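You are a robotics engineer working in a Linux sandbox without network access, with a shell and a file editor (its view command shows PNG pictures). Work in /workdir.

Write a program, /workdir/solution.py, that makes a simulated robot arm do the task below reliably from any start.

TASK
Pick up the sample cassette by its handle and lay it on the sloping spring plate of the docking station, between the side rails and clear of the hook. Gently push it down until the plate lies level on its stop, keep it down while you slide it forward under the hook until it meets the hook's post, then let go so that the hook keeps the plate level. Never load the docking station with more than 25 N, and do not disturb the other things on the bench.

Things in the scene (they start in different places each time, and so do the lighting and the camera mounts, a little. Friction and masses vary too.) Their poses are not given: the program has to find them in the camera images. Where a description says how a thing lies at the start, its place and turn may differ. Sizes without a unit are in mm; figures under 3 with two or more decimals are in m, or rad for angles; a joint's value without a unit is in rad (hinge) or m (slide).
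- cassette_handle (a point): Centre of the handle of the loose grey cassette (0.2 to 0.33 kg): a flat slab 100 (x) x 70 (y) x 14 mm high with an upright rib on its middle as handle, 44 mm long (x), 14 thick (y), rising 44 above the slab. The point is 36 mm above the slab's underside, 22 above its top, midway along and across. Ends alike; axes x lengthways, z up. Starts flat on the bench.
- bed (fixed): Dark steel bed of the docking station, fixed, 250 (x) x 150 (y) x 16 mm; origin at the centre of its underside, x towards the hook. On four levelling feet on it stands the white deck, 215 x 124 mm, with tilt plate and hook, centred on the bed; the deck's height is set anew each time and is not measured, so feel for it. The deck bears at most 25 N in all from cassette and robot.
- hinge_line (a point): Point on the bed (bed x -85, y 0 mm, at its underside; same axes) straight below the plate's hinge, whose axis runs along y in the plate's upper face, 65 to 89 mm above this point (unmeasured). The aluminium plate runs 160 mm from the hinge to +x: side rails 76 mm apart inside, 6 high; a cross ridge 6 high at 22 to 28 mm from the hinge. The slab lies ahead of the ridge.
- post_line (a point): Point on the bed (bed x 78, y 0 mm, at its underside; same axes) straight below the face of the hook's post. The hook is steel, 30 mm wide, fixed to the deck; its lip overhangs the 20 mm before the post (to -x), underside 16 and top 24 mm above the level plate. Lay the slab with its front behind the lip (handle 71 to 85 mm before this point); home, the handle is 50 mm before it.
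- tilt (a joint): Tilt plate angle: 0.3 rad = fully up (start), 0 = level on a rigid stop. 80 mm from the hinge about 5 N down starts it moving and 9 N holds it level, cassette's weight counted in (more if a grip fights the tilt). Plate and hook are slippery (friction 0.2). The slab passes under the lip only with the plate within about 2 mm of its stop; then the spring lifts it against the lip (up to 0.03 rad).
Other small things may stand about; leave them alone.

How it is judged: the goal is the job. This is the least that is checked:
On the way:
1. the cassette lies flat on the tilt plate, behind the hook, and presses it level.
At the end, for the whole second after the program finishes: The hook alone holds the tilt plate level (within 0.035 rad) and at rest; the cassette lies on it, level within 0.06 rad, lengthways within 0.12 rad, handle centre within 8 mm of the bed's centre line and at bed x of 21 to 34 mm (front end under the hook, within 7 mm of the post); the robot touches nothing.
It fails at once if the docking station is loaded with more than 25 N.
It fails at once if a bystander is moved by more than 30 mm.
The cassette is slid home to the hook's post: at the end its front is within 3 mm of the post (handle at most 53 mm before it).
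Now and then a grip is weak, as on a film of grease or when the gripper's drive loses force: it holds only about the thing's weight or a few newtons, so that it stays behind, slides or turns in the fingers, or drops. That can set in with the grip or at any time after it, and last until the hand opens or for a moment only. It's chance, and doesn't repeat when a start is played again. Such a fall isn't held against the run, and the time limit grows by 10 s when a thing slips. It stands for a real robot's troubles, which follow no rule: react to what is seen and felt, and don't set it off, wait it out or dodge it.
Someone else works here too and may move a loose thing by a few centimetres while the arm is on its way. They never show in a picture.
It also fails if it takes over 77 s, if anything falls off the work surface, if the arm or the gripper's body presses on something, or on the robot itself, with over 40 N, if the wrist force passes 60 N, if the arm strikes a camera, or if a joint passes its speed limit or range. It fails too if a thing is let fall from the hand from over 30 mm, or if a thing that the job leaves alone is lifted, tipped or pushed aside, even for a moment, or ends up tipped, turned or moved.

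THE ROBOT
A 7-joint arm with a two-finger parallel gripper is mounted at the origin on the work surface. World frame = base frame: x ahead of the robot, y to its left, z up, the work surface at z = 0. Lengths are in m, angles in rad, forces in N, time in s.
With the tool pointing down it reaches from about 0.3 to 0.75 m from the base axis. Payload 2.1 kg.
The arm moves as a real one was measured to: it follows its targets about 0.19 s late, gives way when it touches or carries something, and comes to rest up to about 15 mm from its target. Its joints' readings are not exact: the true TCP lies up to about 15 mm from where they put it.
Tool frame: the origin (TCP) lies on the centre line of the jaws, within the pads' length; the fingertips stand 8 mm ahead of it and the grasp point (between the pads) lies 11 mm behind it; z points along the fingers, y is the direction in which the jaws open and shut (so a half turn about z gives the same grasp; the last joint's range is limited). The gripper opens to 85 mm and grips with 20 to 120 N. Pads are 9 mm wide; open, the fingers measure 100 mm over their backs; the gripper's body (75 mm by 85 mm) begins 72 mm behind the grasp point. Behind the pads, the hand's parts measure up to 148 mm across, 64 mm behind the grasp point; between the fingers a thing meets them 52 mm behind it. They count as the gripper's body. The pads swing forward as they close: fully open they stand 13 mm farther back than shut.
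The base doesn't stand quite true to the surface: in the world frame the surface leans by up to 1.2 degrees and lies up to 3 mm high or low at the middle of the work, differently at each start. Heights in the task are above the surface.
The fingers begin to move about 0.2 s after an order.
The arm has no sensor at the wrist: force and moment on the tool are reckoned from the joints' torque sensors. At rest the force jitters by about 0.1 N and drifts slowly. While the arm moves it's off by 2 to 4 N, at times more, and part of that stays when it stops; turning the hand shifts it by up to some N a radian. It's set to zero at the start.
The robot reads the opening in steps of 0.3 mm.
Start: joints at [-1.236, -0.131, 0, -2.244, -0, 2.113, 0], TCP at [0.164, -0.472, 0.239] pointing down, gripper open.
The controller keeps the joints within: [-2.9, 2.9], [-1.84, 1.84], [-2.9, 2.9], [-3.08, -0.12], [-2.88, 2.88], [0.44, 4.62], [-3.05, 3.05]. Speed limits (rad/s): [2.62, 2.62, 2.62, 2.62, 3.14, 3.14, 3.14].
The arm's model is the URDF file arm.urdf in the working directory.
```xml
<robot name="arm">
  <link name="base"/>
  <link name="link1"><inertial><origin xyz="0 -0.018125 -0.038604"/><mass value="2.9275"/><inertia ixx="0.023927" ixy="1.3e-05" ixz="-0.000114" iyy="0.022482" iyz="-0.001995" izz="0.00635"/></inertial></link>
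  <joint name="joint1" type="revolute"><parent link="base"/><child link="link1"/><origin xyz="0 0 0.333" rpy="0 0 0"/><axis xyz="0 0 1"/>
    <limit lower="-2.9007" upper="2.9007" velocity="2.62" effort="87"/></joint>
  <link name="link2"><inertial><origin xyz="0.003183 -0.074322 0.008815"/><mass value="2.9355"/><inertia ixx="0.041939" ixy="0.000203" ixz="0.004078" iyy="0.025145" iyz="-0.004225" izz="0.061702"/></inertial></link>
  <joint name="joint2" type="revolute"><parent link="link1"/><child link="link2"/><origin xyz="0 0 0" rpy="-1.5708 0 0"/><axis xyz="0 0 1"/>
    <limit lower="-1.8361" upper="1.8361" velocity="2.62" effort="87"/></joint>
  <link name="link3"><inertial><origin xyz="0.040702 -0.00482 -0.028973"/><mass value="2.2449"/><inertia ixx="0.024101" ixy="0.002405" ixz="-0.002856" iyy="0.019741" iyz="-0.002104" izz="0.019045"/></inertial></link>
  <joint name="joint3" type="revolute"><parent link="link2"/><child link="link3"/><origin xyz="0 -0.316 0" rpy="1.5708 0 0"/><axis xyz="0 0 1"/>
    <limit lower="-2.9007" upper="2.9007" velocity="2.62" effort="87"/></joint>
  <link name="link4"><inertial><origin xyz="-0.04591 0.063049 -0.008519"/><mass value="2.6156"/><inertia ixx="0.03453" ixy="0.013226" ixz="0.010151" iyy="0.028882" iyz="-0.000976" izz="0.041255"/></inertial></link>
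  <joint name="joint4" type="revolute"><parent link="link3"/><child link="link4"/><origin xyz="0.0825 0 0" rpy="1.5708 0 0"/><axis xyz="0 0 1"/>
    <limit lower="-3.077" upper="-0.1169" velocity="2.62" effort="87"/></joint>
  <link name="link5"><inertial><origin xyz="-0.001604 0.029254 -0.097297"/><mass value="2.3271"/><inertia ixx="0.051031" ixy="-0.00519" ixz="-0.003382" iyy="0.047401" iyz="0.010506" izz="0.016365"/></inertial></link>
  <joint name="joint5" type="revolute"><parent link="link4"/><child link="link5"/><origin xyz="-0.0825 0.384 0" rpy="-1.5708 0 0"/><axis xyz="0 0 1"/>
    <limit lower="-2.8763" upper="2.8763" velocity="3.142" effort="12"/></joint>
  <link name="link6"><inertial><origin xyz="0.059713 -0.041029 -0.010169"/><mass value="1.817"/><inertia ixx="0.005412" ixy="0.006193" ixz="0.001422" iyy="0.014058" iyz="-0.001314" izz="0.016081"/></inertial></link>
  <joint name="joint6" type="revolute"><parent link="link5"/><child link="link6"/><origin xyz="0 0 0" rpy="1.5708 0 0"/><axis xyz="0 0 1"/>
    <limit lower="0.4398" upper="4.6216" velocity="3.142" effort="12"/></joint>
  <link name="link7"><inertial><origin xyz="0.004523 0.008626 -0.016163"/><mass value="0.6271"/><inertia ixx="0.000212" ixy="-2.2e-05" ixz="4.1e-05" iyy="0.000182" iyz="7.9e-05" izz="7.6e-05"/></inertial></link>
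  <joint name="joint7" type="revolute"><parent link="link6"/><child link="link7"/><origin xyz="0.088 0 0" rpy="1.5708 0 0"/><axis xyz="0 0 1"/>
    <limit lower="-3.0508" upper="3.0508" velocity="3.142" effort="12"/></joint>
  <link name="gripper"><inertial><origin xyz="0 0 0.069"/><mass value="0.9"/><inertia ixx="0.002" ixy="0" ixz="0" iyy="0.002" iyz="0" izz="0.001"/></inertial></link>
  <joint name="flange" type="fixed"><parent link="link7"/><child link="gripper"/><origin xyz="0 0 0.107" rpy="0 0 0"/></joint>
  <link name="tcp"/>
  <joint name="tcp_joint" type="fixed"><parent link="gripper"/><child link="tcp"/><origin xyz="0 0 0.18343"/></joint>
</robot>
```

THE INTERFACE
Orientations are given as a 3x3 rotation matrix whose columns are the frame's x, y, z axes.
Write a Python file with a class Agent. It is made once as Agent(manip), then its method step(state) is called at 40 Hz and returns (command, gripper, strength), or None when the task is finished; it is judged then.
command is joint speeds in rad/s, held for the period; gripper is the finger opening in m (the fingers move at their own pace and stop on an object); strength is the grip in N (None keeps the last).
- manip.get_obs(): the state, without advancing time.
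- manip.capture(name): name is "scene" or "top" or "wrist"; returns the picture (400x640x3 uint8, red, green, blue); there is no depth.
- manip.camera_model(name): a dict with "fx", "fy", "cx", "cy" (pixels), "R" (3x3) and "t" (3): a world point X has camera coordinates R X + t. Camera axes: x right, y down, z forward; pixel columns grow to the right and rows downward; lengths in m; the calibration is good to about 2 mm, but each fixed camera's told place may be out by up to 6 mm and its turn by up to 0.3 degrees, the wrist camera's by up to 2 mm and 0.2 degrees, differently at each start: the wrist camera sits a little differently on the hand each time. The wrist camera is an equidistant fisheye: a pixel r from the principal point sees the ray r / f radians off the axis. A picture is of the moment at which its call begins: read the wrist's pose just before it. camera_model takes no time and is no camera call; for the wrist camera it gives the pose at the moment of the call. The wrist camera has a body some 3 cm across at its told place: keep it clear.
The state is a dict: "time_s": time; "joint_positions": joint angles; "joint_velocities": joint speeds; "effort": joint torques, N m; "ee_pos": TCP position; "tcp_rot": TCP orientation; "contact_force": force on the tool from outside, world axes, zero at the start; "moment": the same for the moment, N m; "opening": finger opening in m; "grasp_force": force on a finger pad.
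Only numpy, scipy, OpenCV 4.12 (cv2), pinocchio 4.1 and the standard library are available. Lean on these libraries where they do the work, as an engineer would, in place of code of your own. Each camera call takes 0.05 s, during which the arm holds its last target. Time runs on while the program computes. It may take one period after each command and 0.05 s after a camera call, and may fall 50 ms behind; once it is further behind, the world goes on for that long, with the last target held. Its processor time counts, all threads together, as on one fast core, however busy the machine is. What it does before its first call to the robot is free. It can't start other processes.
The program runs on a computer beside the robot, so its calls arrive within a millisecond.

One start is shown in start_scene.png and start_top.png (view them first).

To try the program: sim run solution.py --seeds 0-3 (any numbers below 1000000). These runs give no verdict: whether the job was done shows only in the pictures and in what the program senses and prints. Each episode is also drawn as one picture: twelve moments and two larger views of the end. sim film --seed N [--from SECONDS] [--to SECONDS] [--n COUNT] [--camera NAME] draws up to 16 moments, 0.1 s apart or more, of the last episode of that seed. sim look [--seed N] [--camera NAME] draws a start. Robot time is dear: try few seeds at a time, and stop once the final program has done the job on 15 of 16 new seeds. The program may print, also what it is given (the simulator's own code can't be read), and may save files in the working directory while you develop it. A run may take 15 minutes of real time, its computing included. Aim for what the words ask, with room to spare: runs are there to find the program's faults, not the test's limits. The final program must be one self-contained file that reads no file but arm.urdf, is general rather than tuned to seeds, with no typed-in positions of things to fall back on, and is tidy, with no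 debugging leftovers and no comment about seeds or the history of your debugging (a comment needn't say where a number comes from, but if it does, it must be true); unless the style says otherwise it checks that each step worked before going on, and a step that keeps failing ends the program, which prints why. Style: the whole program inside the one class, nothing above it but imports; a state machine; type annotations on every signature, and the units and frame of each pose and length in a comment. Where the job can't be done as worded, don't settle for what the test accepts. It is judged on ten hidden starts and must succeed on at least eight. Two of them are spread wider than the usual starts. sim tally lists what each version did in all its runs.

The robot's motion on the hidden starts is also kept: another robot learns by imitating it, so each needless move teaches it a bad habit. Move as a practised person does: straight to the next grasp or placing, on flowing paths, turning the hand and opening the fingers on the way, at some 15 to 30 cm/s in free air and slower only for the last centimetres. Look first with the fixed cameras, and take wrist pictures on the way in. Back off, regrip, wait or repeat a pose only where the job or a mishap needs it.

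View /workdir/start_scene.png

View /workdir/start_top.png

```bash
cd /workdir; ls -la; sim --help; nproc; python3 -c "import sys; print(sys.version)"; pip list 2>/dev/null | head -50
```

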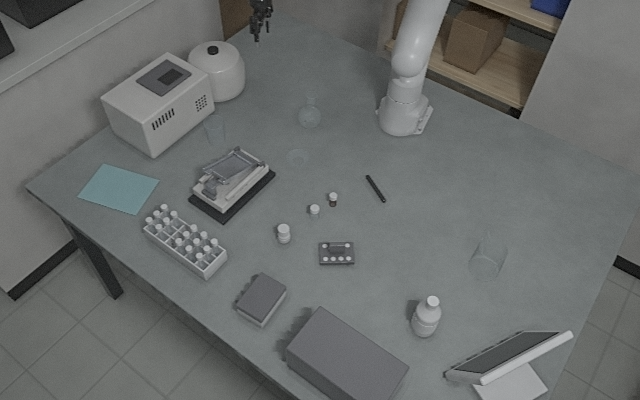

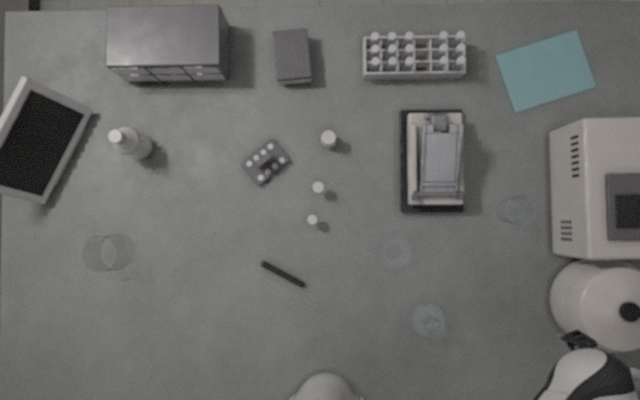

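```text
total 656
drwxr-xr-x  3 agent agent   4096 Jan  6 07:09 .
drwxr-xr-x 23 root  root    4096 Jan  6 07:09 ..
-rw-r--r--  1 agent agent   3549 Jan  1  1970 arm.urdf
drwxr-xr-x  2 agent agent   4096 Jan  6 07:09 pics
-rw-r--r--  1 agent agent 336654 Jan  1  1970 start_scene.png
-rw-r--r--  1 agent agent 314010 Jan  1  1970 start_top.png
usage: sim [-h] {run,look,film,tally} ...

positional arguments:
  {run,look,film,tally}

options:
  -h, --help            show this help message and exit
4
3.13.15 (main, Aug  5 2026, 12:25:43) [GCC 15.3.0]
```

```bash
cd /workdir; for c in run look film tally; do sim $c --help; done; ls pics; cat arm.urdf | head -5; python3 -c "import matplotlib" ; python3 -c "import cv2,scipy,pinocchio;print(cv2.__version__,scipy.__version__)"
```

```bash
cd /workdir; python3 -c "
import cv2
a=cv2.imread('start_top.png');b=cv2.imread('start_scene.png')
import numpy as np
A=cv2.resize(a[95:225,230:490],None,fx=5,fy=5,interpolation=cv2.INTER_CUBIC)
B=cv2.resize(b[140:280,140:400],None,fx=5,fy=5,interpolation=cv2.INTER_CUBIC)
cv2.imwrite('/tmp/z.png',np.vstack([A,B]))"
```

View /tmp/z.png

```text
usage: sim run [-h] [--seeds SEEDS] [--film] program

positional arguments:
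  program

options:
  -h, --help     show this help message and exit
  --seeds SEEDS
  --film
usage: sim look [-h] [--seed SEED] [--camera CAMERA]

options:
  -h, --help       show this help message and exit
  --seed SEED
  --camera CAMERA
usage: sim film [-h] [--seed SEED] [--from START] [--to STOP] [--n N]
                [--camera CAMERA]

options:
  -h, --help       show this help message and exit
  --seed SEED
  --from START
  --to STOP
  --n N
  --camera CAMERA
usage: sim tally [-h] [program]

positional arguments:
  program

options:
  -h, --help  show this help message and exit
<robot name="arm">
  <link name="base"/>
  <link name="link1"><inertial><origin xyz="0 -0.018125 -0.038604"/><mass value="2.9275"/><inertia ixx="0.023927" ixy="1.3e-05" ixz="-0.000114" iyy="0.022482" iyz="-0.001995" izz="0.00635"/></inertial></link>
  <joint name="joint1" type="revolute"><parent link="base"/><child link="link1"/><origin xyz="0 0 0.333" rpy="0 0 0"/><axis xyz="0 0 1"/>
    <limit lower="-2.9007" upper="2.9007" velocity="2.62" effort="87"/></joint>
4.12.0 1.16.1
Traceback (most recent call last):
  File "<string>", line 1, in <module>
    import matplotlib
ModuleNotFoundError: No module named 'matplotlib'
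```

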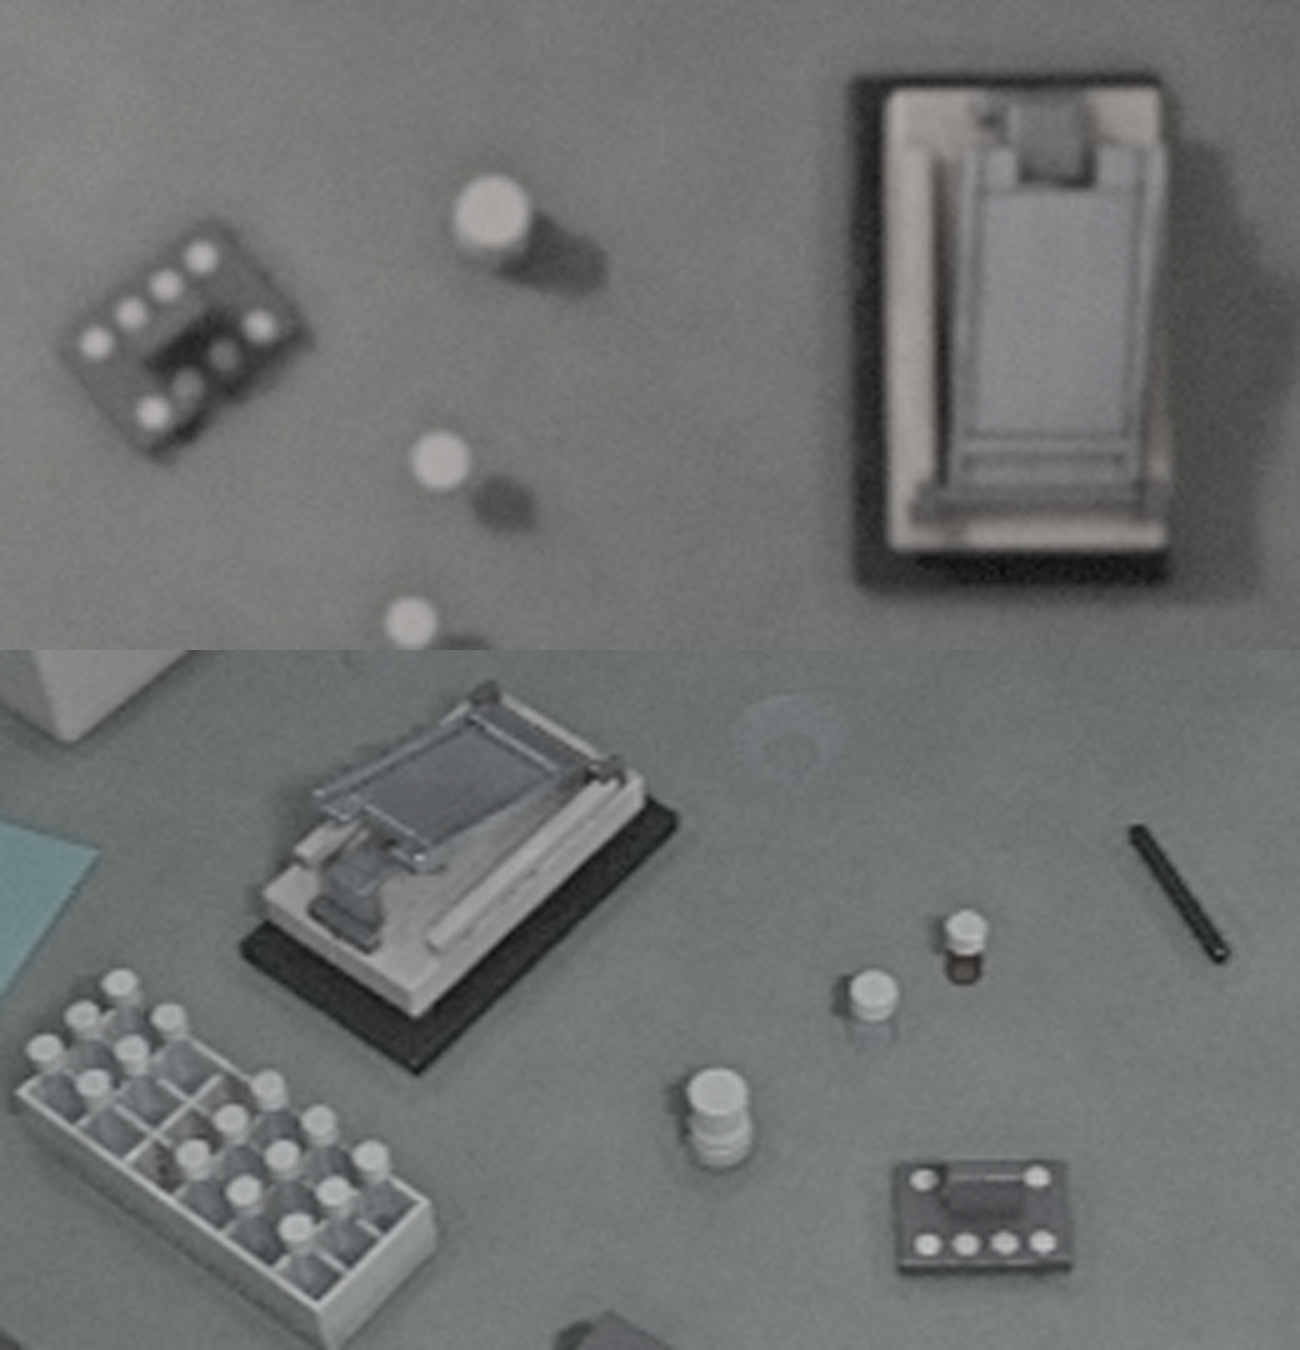

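```bash
cd /workdir; time sim look --seed 1 --camera top; sim look --seed 1 --camera scene; sim look --seed 1 --camera wrist; sim look --seed 2; ls -la pics
```

```text
picture: /workdir/pics/look_1.png
picture: /workdir/pics/look_2.png
picture: /workdir/pics/look_3.png
picture: /workdir/pics/look_4.png
total 1300
drwxr-xr-x 2 agent agent   4096 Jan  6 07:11 .
drwxr-xr-x 3 agent agent   4096 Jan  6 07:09 ..
-rw-r--r-- 1 agent agent 314837 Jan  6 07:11 look_1.png
-rw-r--r-- 1 agent agent 341608 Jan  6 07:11 look_2.png
-rw-r--r-- 1 agent agent 321012 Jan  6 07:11 look_3.png
-rw-r--r-- 1 agent agent 338999 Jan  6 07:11 look_4.png

real	0m2.082s
user	0m0.026s
sys	0m0.000s
```

```bash
cd /workdir; mkdir -p data; for s in $(seq 0 23); do for c in top scene; do f=$(sim look --seed $s --camera $c | awk '{print $2}'); mv $f data/look_${s}_$c.png; done; done
python3 -c "
import cv2,numpy as np
for c in ['top','scene']:
  ims=[cv2.imread(f'data/look_{s}_{c}.png') for s in range(12)]
  cv2.imwrite(f'/tmp/{c}.png',np.vstack([np.hstack(ims[i*3:i*3+3]) for i in range(4)]))
"
```

View /tmp/top.png

View /tmp/scene.png

View /workdir/pics/look_3.png

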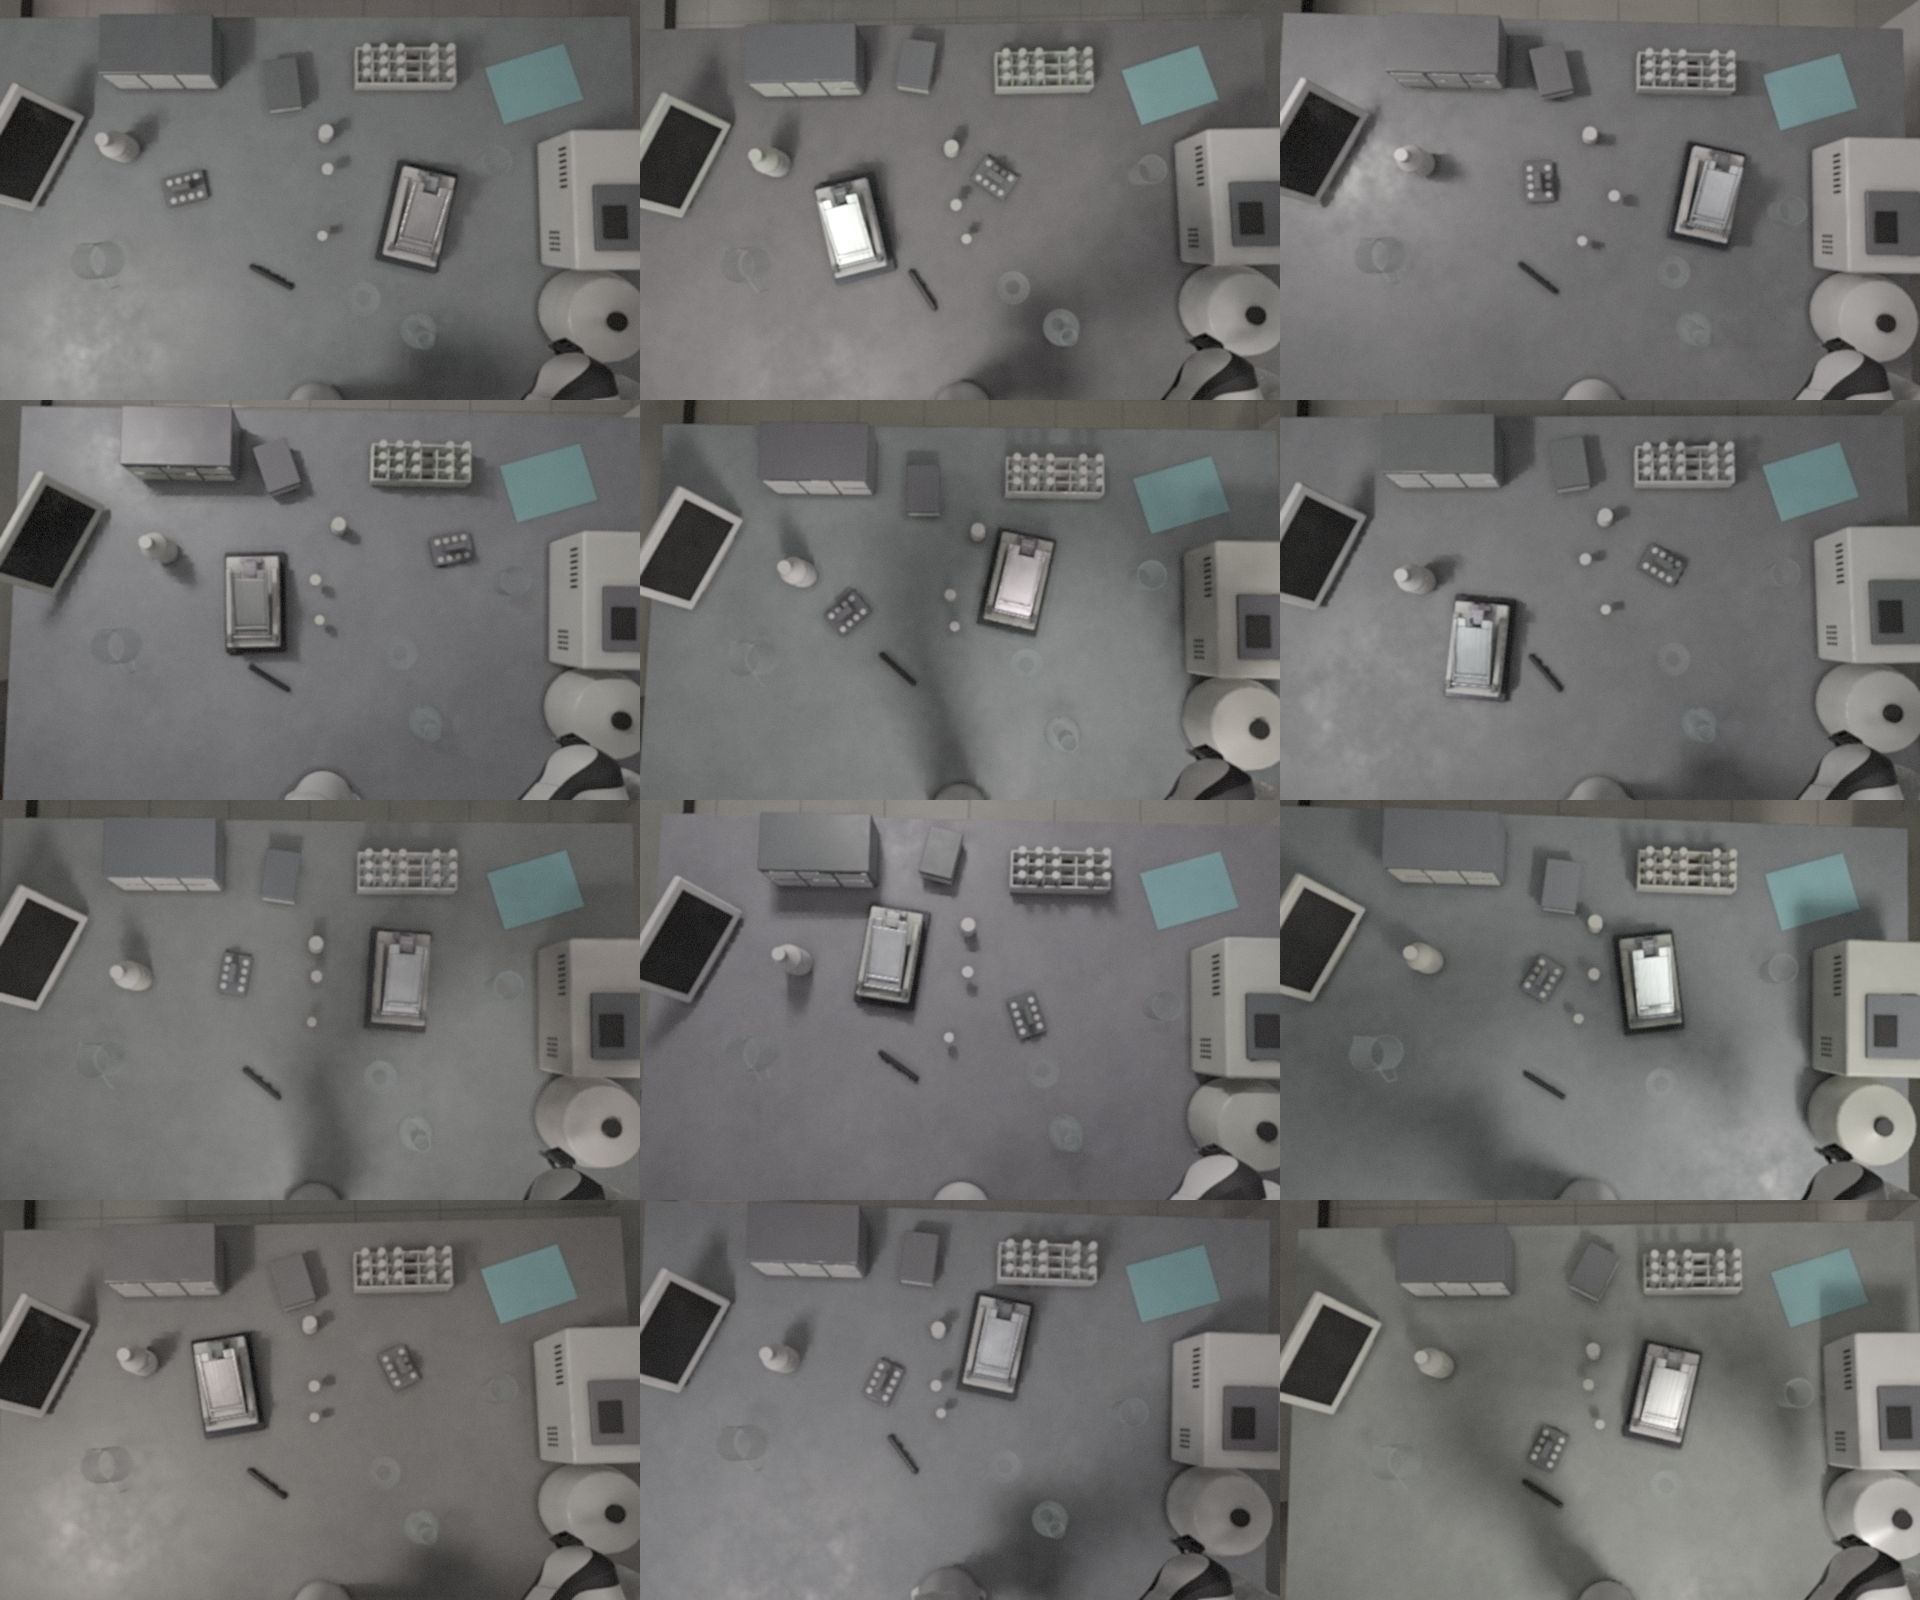

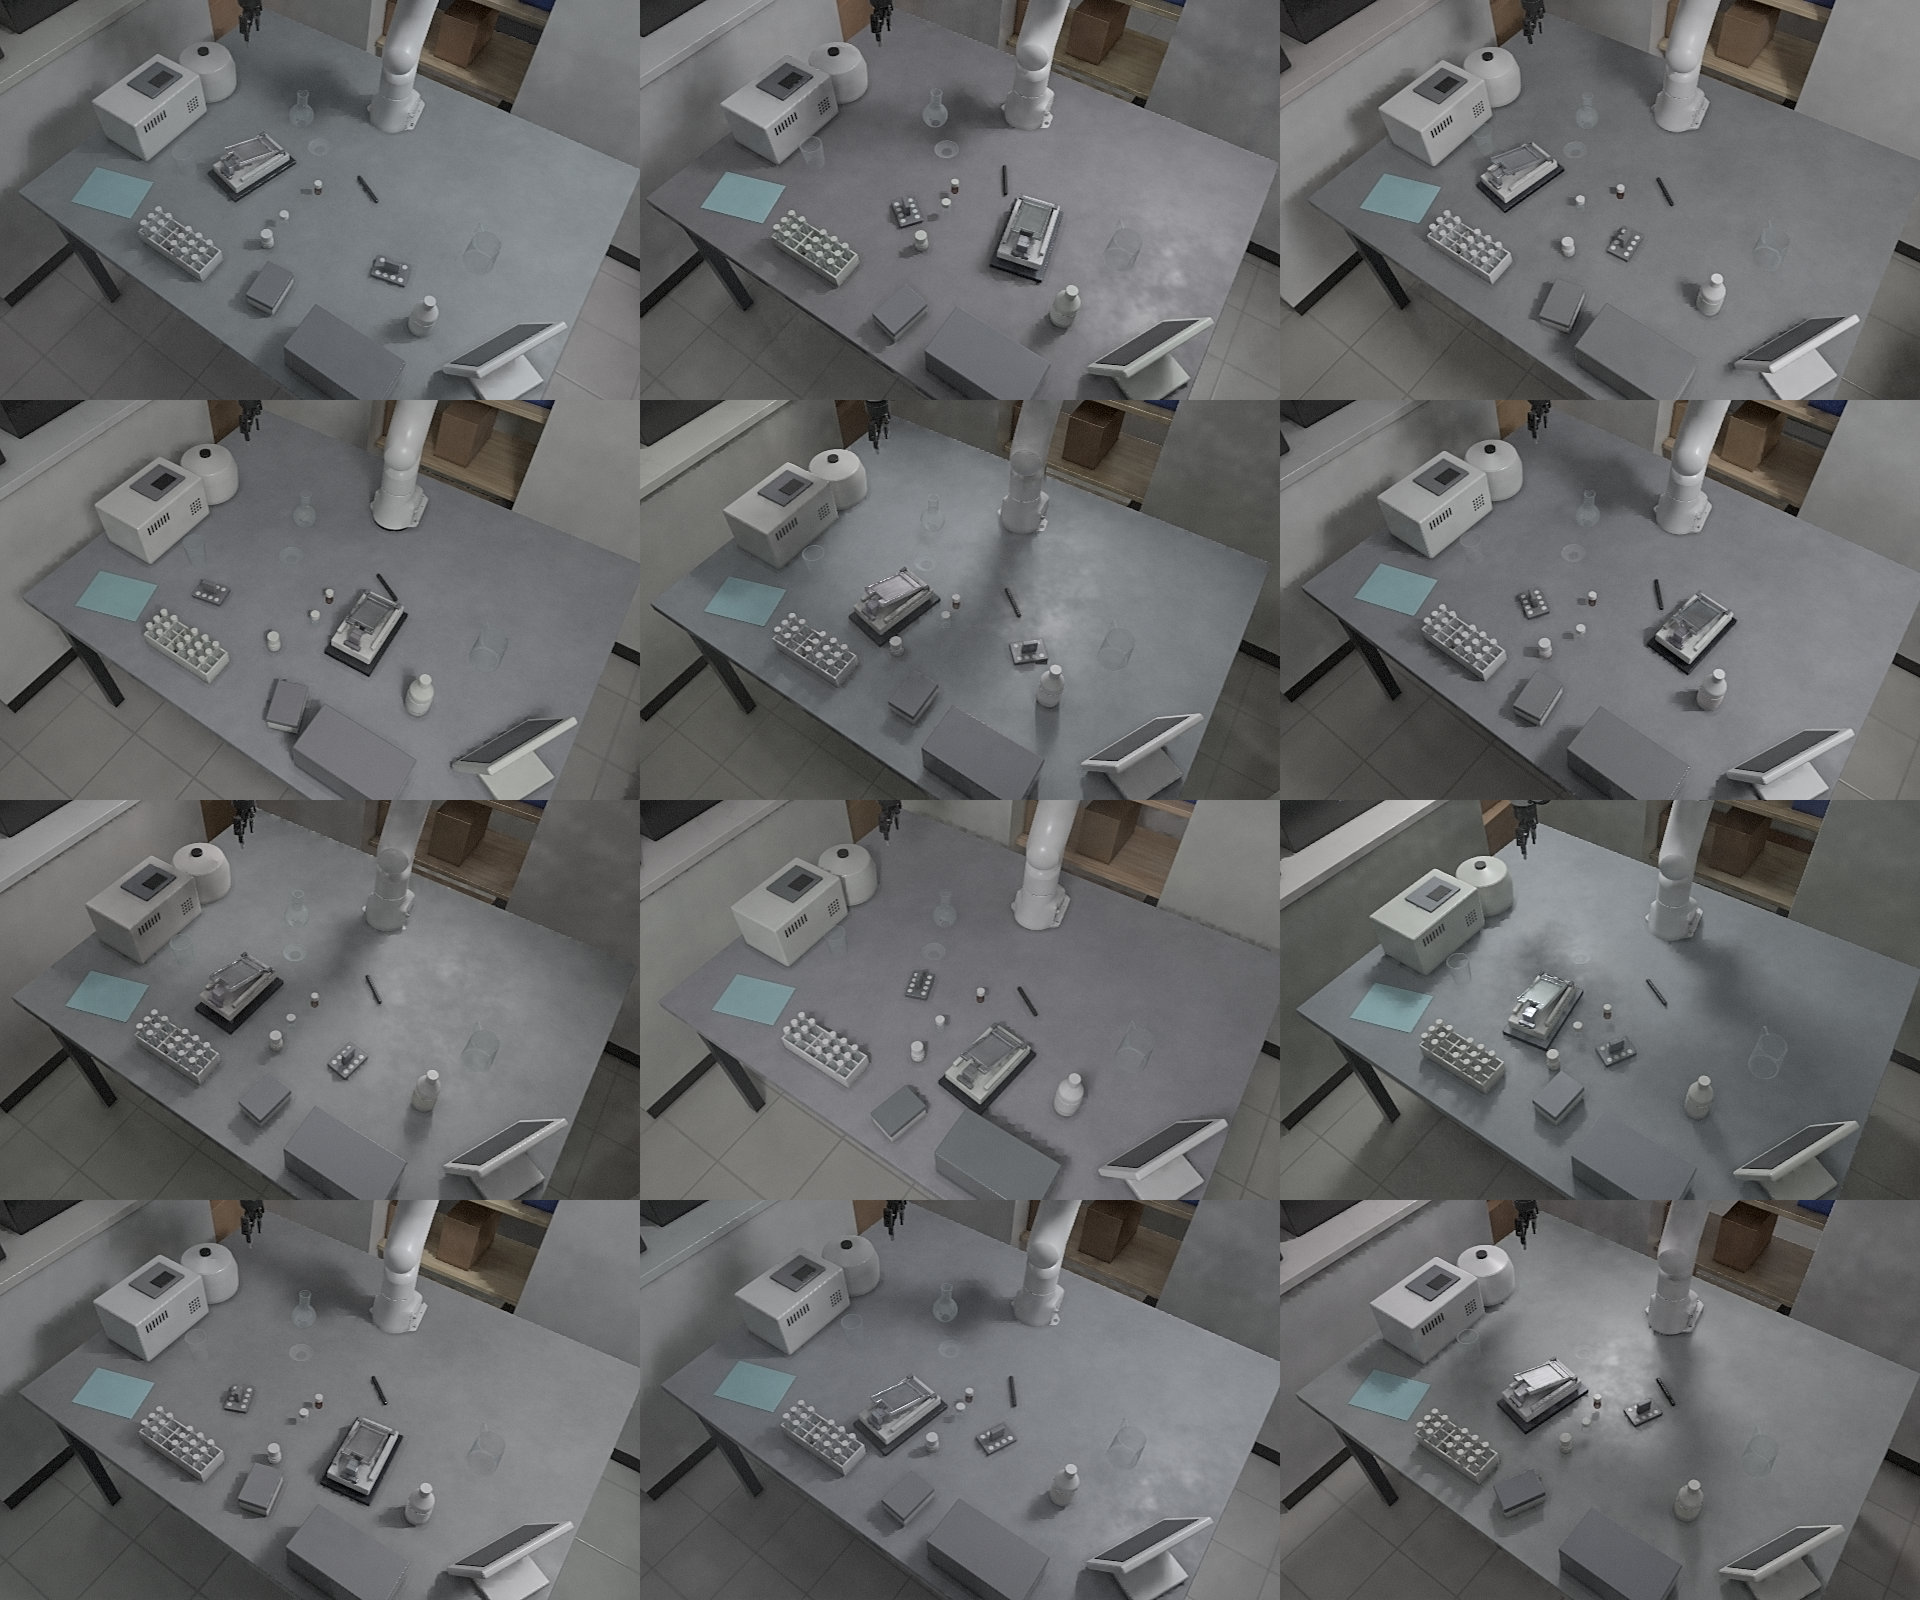

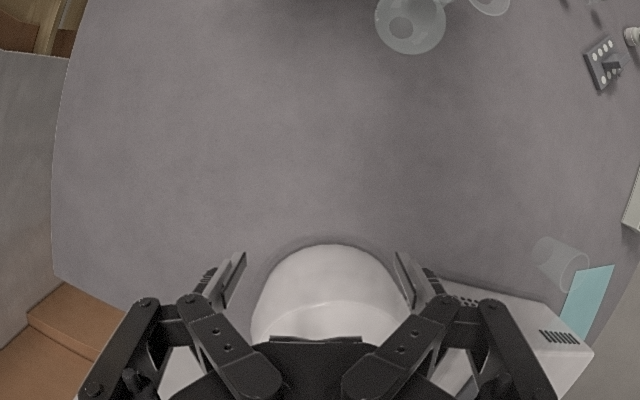

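```bash
cd /workdir; cat > probe0.py <<'E'
import numpy as np, pickle, os, time
class Agent:
    def __init__(s, manip):
        s.m=manip
        d={'obs':manip.get_obs()}
        for c in ['top','scene','wrist']:
            d[c]=(manip.camera_model(c),manip.capture(c))
        n=len([f for f in os.listdir('data') if f.startswith('start_')])
        pickle.dump(d,open(f'data/start_{int(time.time()*1000)}_{os.getpid()}.pkl','wb'))
        np.set_printoptions(precision=4,suppress=True)
        print(d['obs'])
        for c in ['top','scene','wrist']: print(c,d[c][0])
    def step(s,st): return None
E
time sim run probe0.py --seeds 0-1; ls data/start* pics
```

```text
seed 0: ran (1.45 s)
  peaks (forces smoothed over 0.04 s; joint_speed as a share of its limit): {'wrist_N': 0.06, 'joint_speed': 0.0}
  printed:
    {'time_s': 0.0, 'joint_positions': array([-1.236 , -0.1321,  0.0005, -2.2429, -0.    ,  2.1127,  0.    ]), 'joint_velocities': array([-0.0027, -0.0004, -0.0022,  0.0002,  0.0014,  0.0035, -0.0004]), 'effort': array([ -0.1418, -25.8907,  -0.2874,  22.9483,   0.6896,   2.3177,
            -0.0438]), 'ee_pos': array([ 0.1647, -0.4726,  0.2402]), 'tcp_rot': array([[ 0.329 , -0.9443,  0.0006],
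           [-0.9443, -0.329 , -0.0019],
           [ 0.002 ,  0.0001, -1.    ]]), 'contact_force': array([0., 0., 0.]), 'moment': array([-0.0015, -0.001 , -0.0023]), 'grasp_force': 0.0, 'opening': 0.08534699999999999}
    top {'fx': 494.50776376281624, 'fy': 494.50776376281624, 'cx': 317.8179752766676, 'cy': 198.69752180908347, 'R': array([[-0.0074, -0.9999, -0.0089],
           [-0.998 ,  0.0079, -0.0629],
           [ 0.063 ,  0.0084, -0.998 ]]), 't': array([-0.0026,  0.5165,  1.1898])}
    scene {'fx': 536.4955333664986, 'fy': 536.4955333664986, 'cx': 309.9663013572357, 'cy': 199.57627064892273, 'R': array([[-0.5762,  0.8171,  0.0171],
           [ 0.6483,  0.4697, -0.5993],
           [-0.4977, -0.3343, -0.8004]]), 't': array([ 0.2746, -0.2811,  1.9144])}
    wrist {'fx': 309.70691628693146, 'fy': 309.70691628693146, 'cx': 326.5348889973432, 'cy': 201.30064458874332, 'R': array([[ 0.9446,  0.3283, -0.0003],
           [ 0.3151, -0.9063,  0.2818],
           [ 0.0922, -0.2663, -0.9595]]), 't': array([-0.0017, -0.5174,  0.2681])}
seed 1: ran (1.45 s)
  peaks (forces smoothed over 0.04 s; joint_speed as a share of its limit): {'wrist_N': 0.06, 'joint_speed': 0.0}
  printed:
    {'time_s': 0.0, 'joint_positions': array([-1.236 , -0.1321,  0.0004, -2.2429,  0.    ,  2.1128, -0.    ]), 'joint_velocities': array([-0.0023, -0.0001,  0.0027,  0.0016,  0.0014,  0.0023,  0.0024]), 'effort': array([  0.3835, -26.0475,   0.306 ,  22.9053,   0.7035,   2.3058,
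            -0.0453]), 'ee_pos': array([ 0.1646, -0.4727,  0.2402]), 'tcp_rot': array([[ 0.3289, -0.9444,  0.0006],
           [-0.9444, -0.3289, -0.0019],
           [ 0.002 ,  0.    , -1.    ]]), 'contact_force': array([0., 0., 0.]), 'moment': array([ 0.0022, -0.0051,  0.0015]), 'grasp_force': 0.0, 'opening': 0.08534699999999999}
    top {'fx': 494.50776376281624, 'fy': 494.50776376281624, 'cx': 317.8179752766676, 'cy': 198.69752180908347, 'R': array([[-0.0202, -0.9998, -0.0007],
           [-0.9982,  0.0202, -0.0568],
           [ 0.0568, -0.0004, -0.9984]]), 't': array([0.0187, 0.5125, 1.2123])}
    scene {'fx': 536.4955333664986, 'fy': 536.4955333664986, 'cx': 309.9663013572357, 'cy': 199.57627064892273, 'R': array([[-0.5547,  0.832 ,  0.0142],
           [ 0.6497,  0.4437, -0.6173],
           [-0.5199, -0.3332, -0.7866]]), 't': array([ 0.2606, -0.2951,  1.8867])}
    wrist {'fx': 309.70691628693146, 'fy': 309.70691628693146, 'cx': 326.5348889973432, 'cy': 201.30064458874332, 'R': array([[ 0.9446,  0.3282, -0.0003],
           [ 0.315 , -0.9063,  0.2818],
           [ 0.0922, -0.2663, -0.9595]]), 't': array([-0.0017, -0.5174,  0.2681])}
2 run
data/start_1799219565115_3513.pkl
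data/start_1799219565131_3510.pkl

pics:
look_1.png
look_2.png
look_3.png
look_4.png

real	0m2.503s
user	0m0.023s
sys	0m0.007s
```

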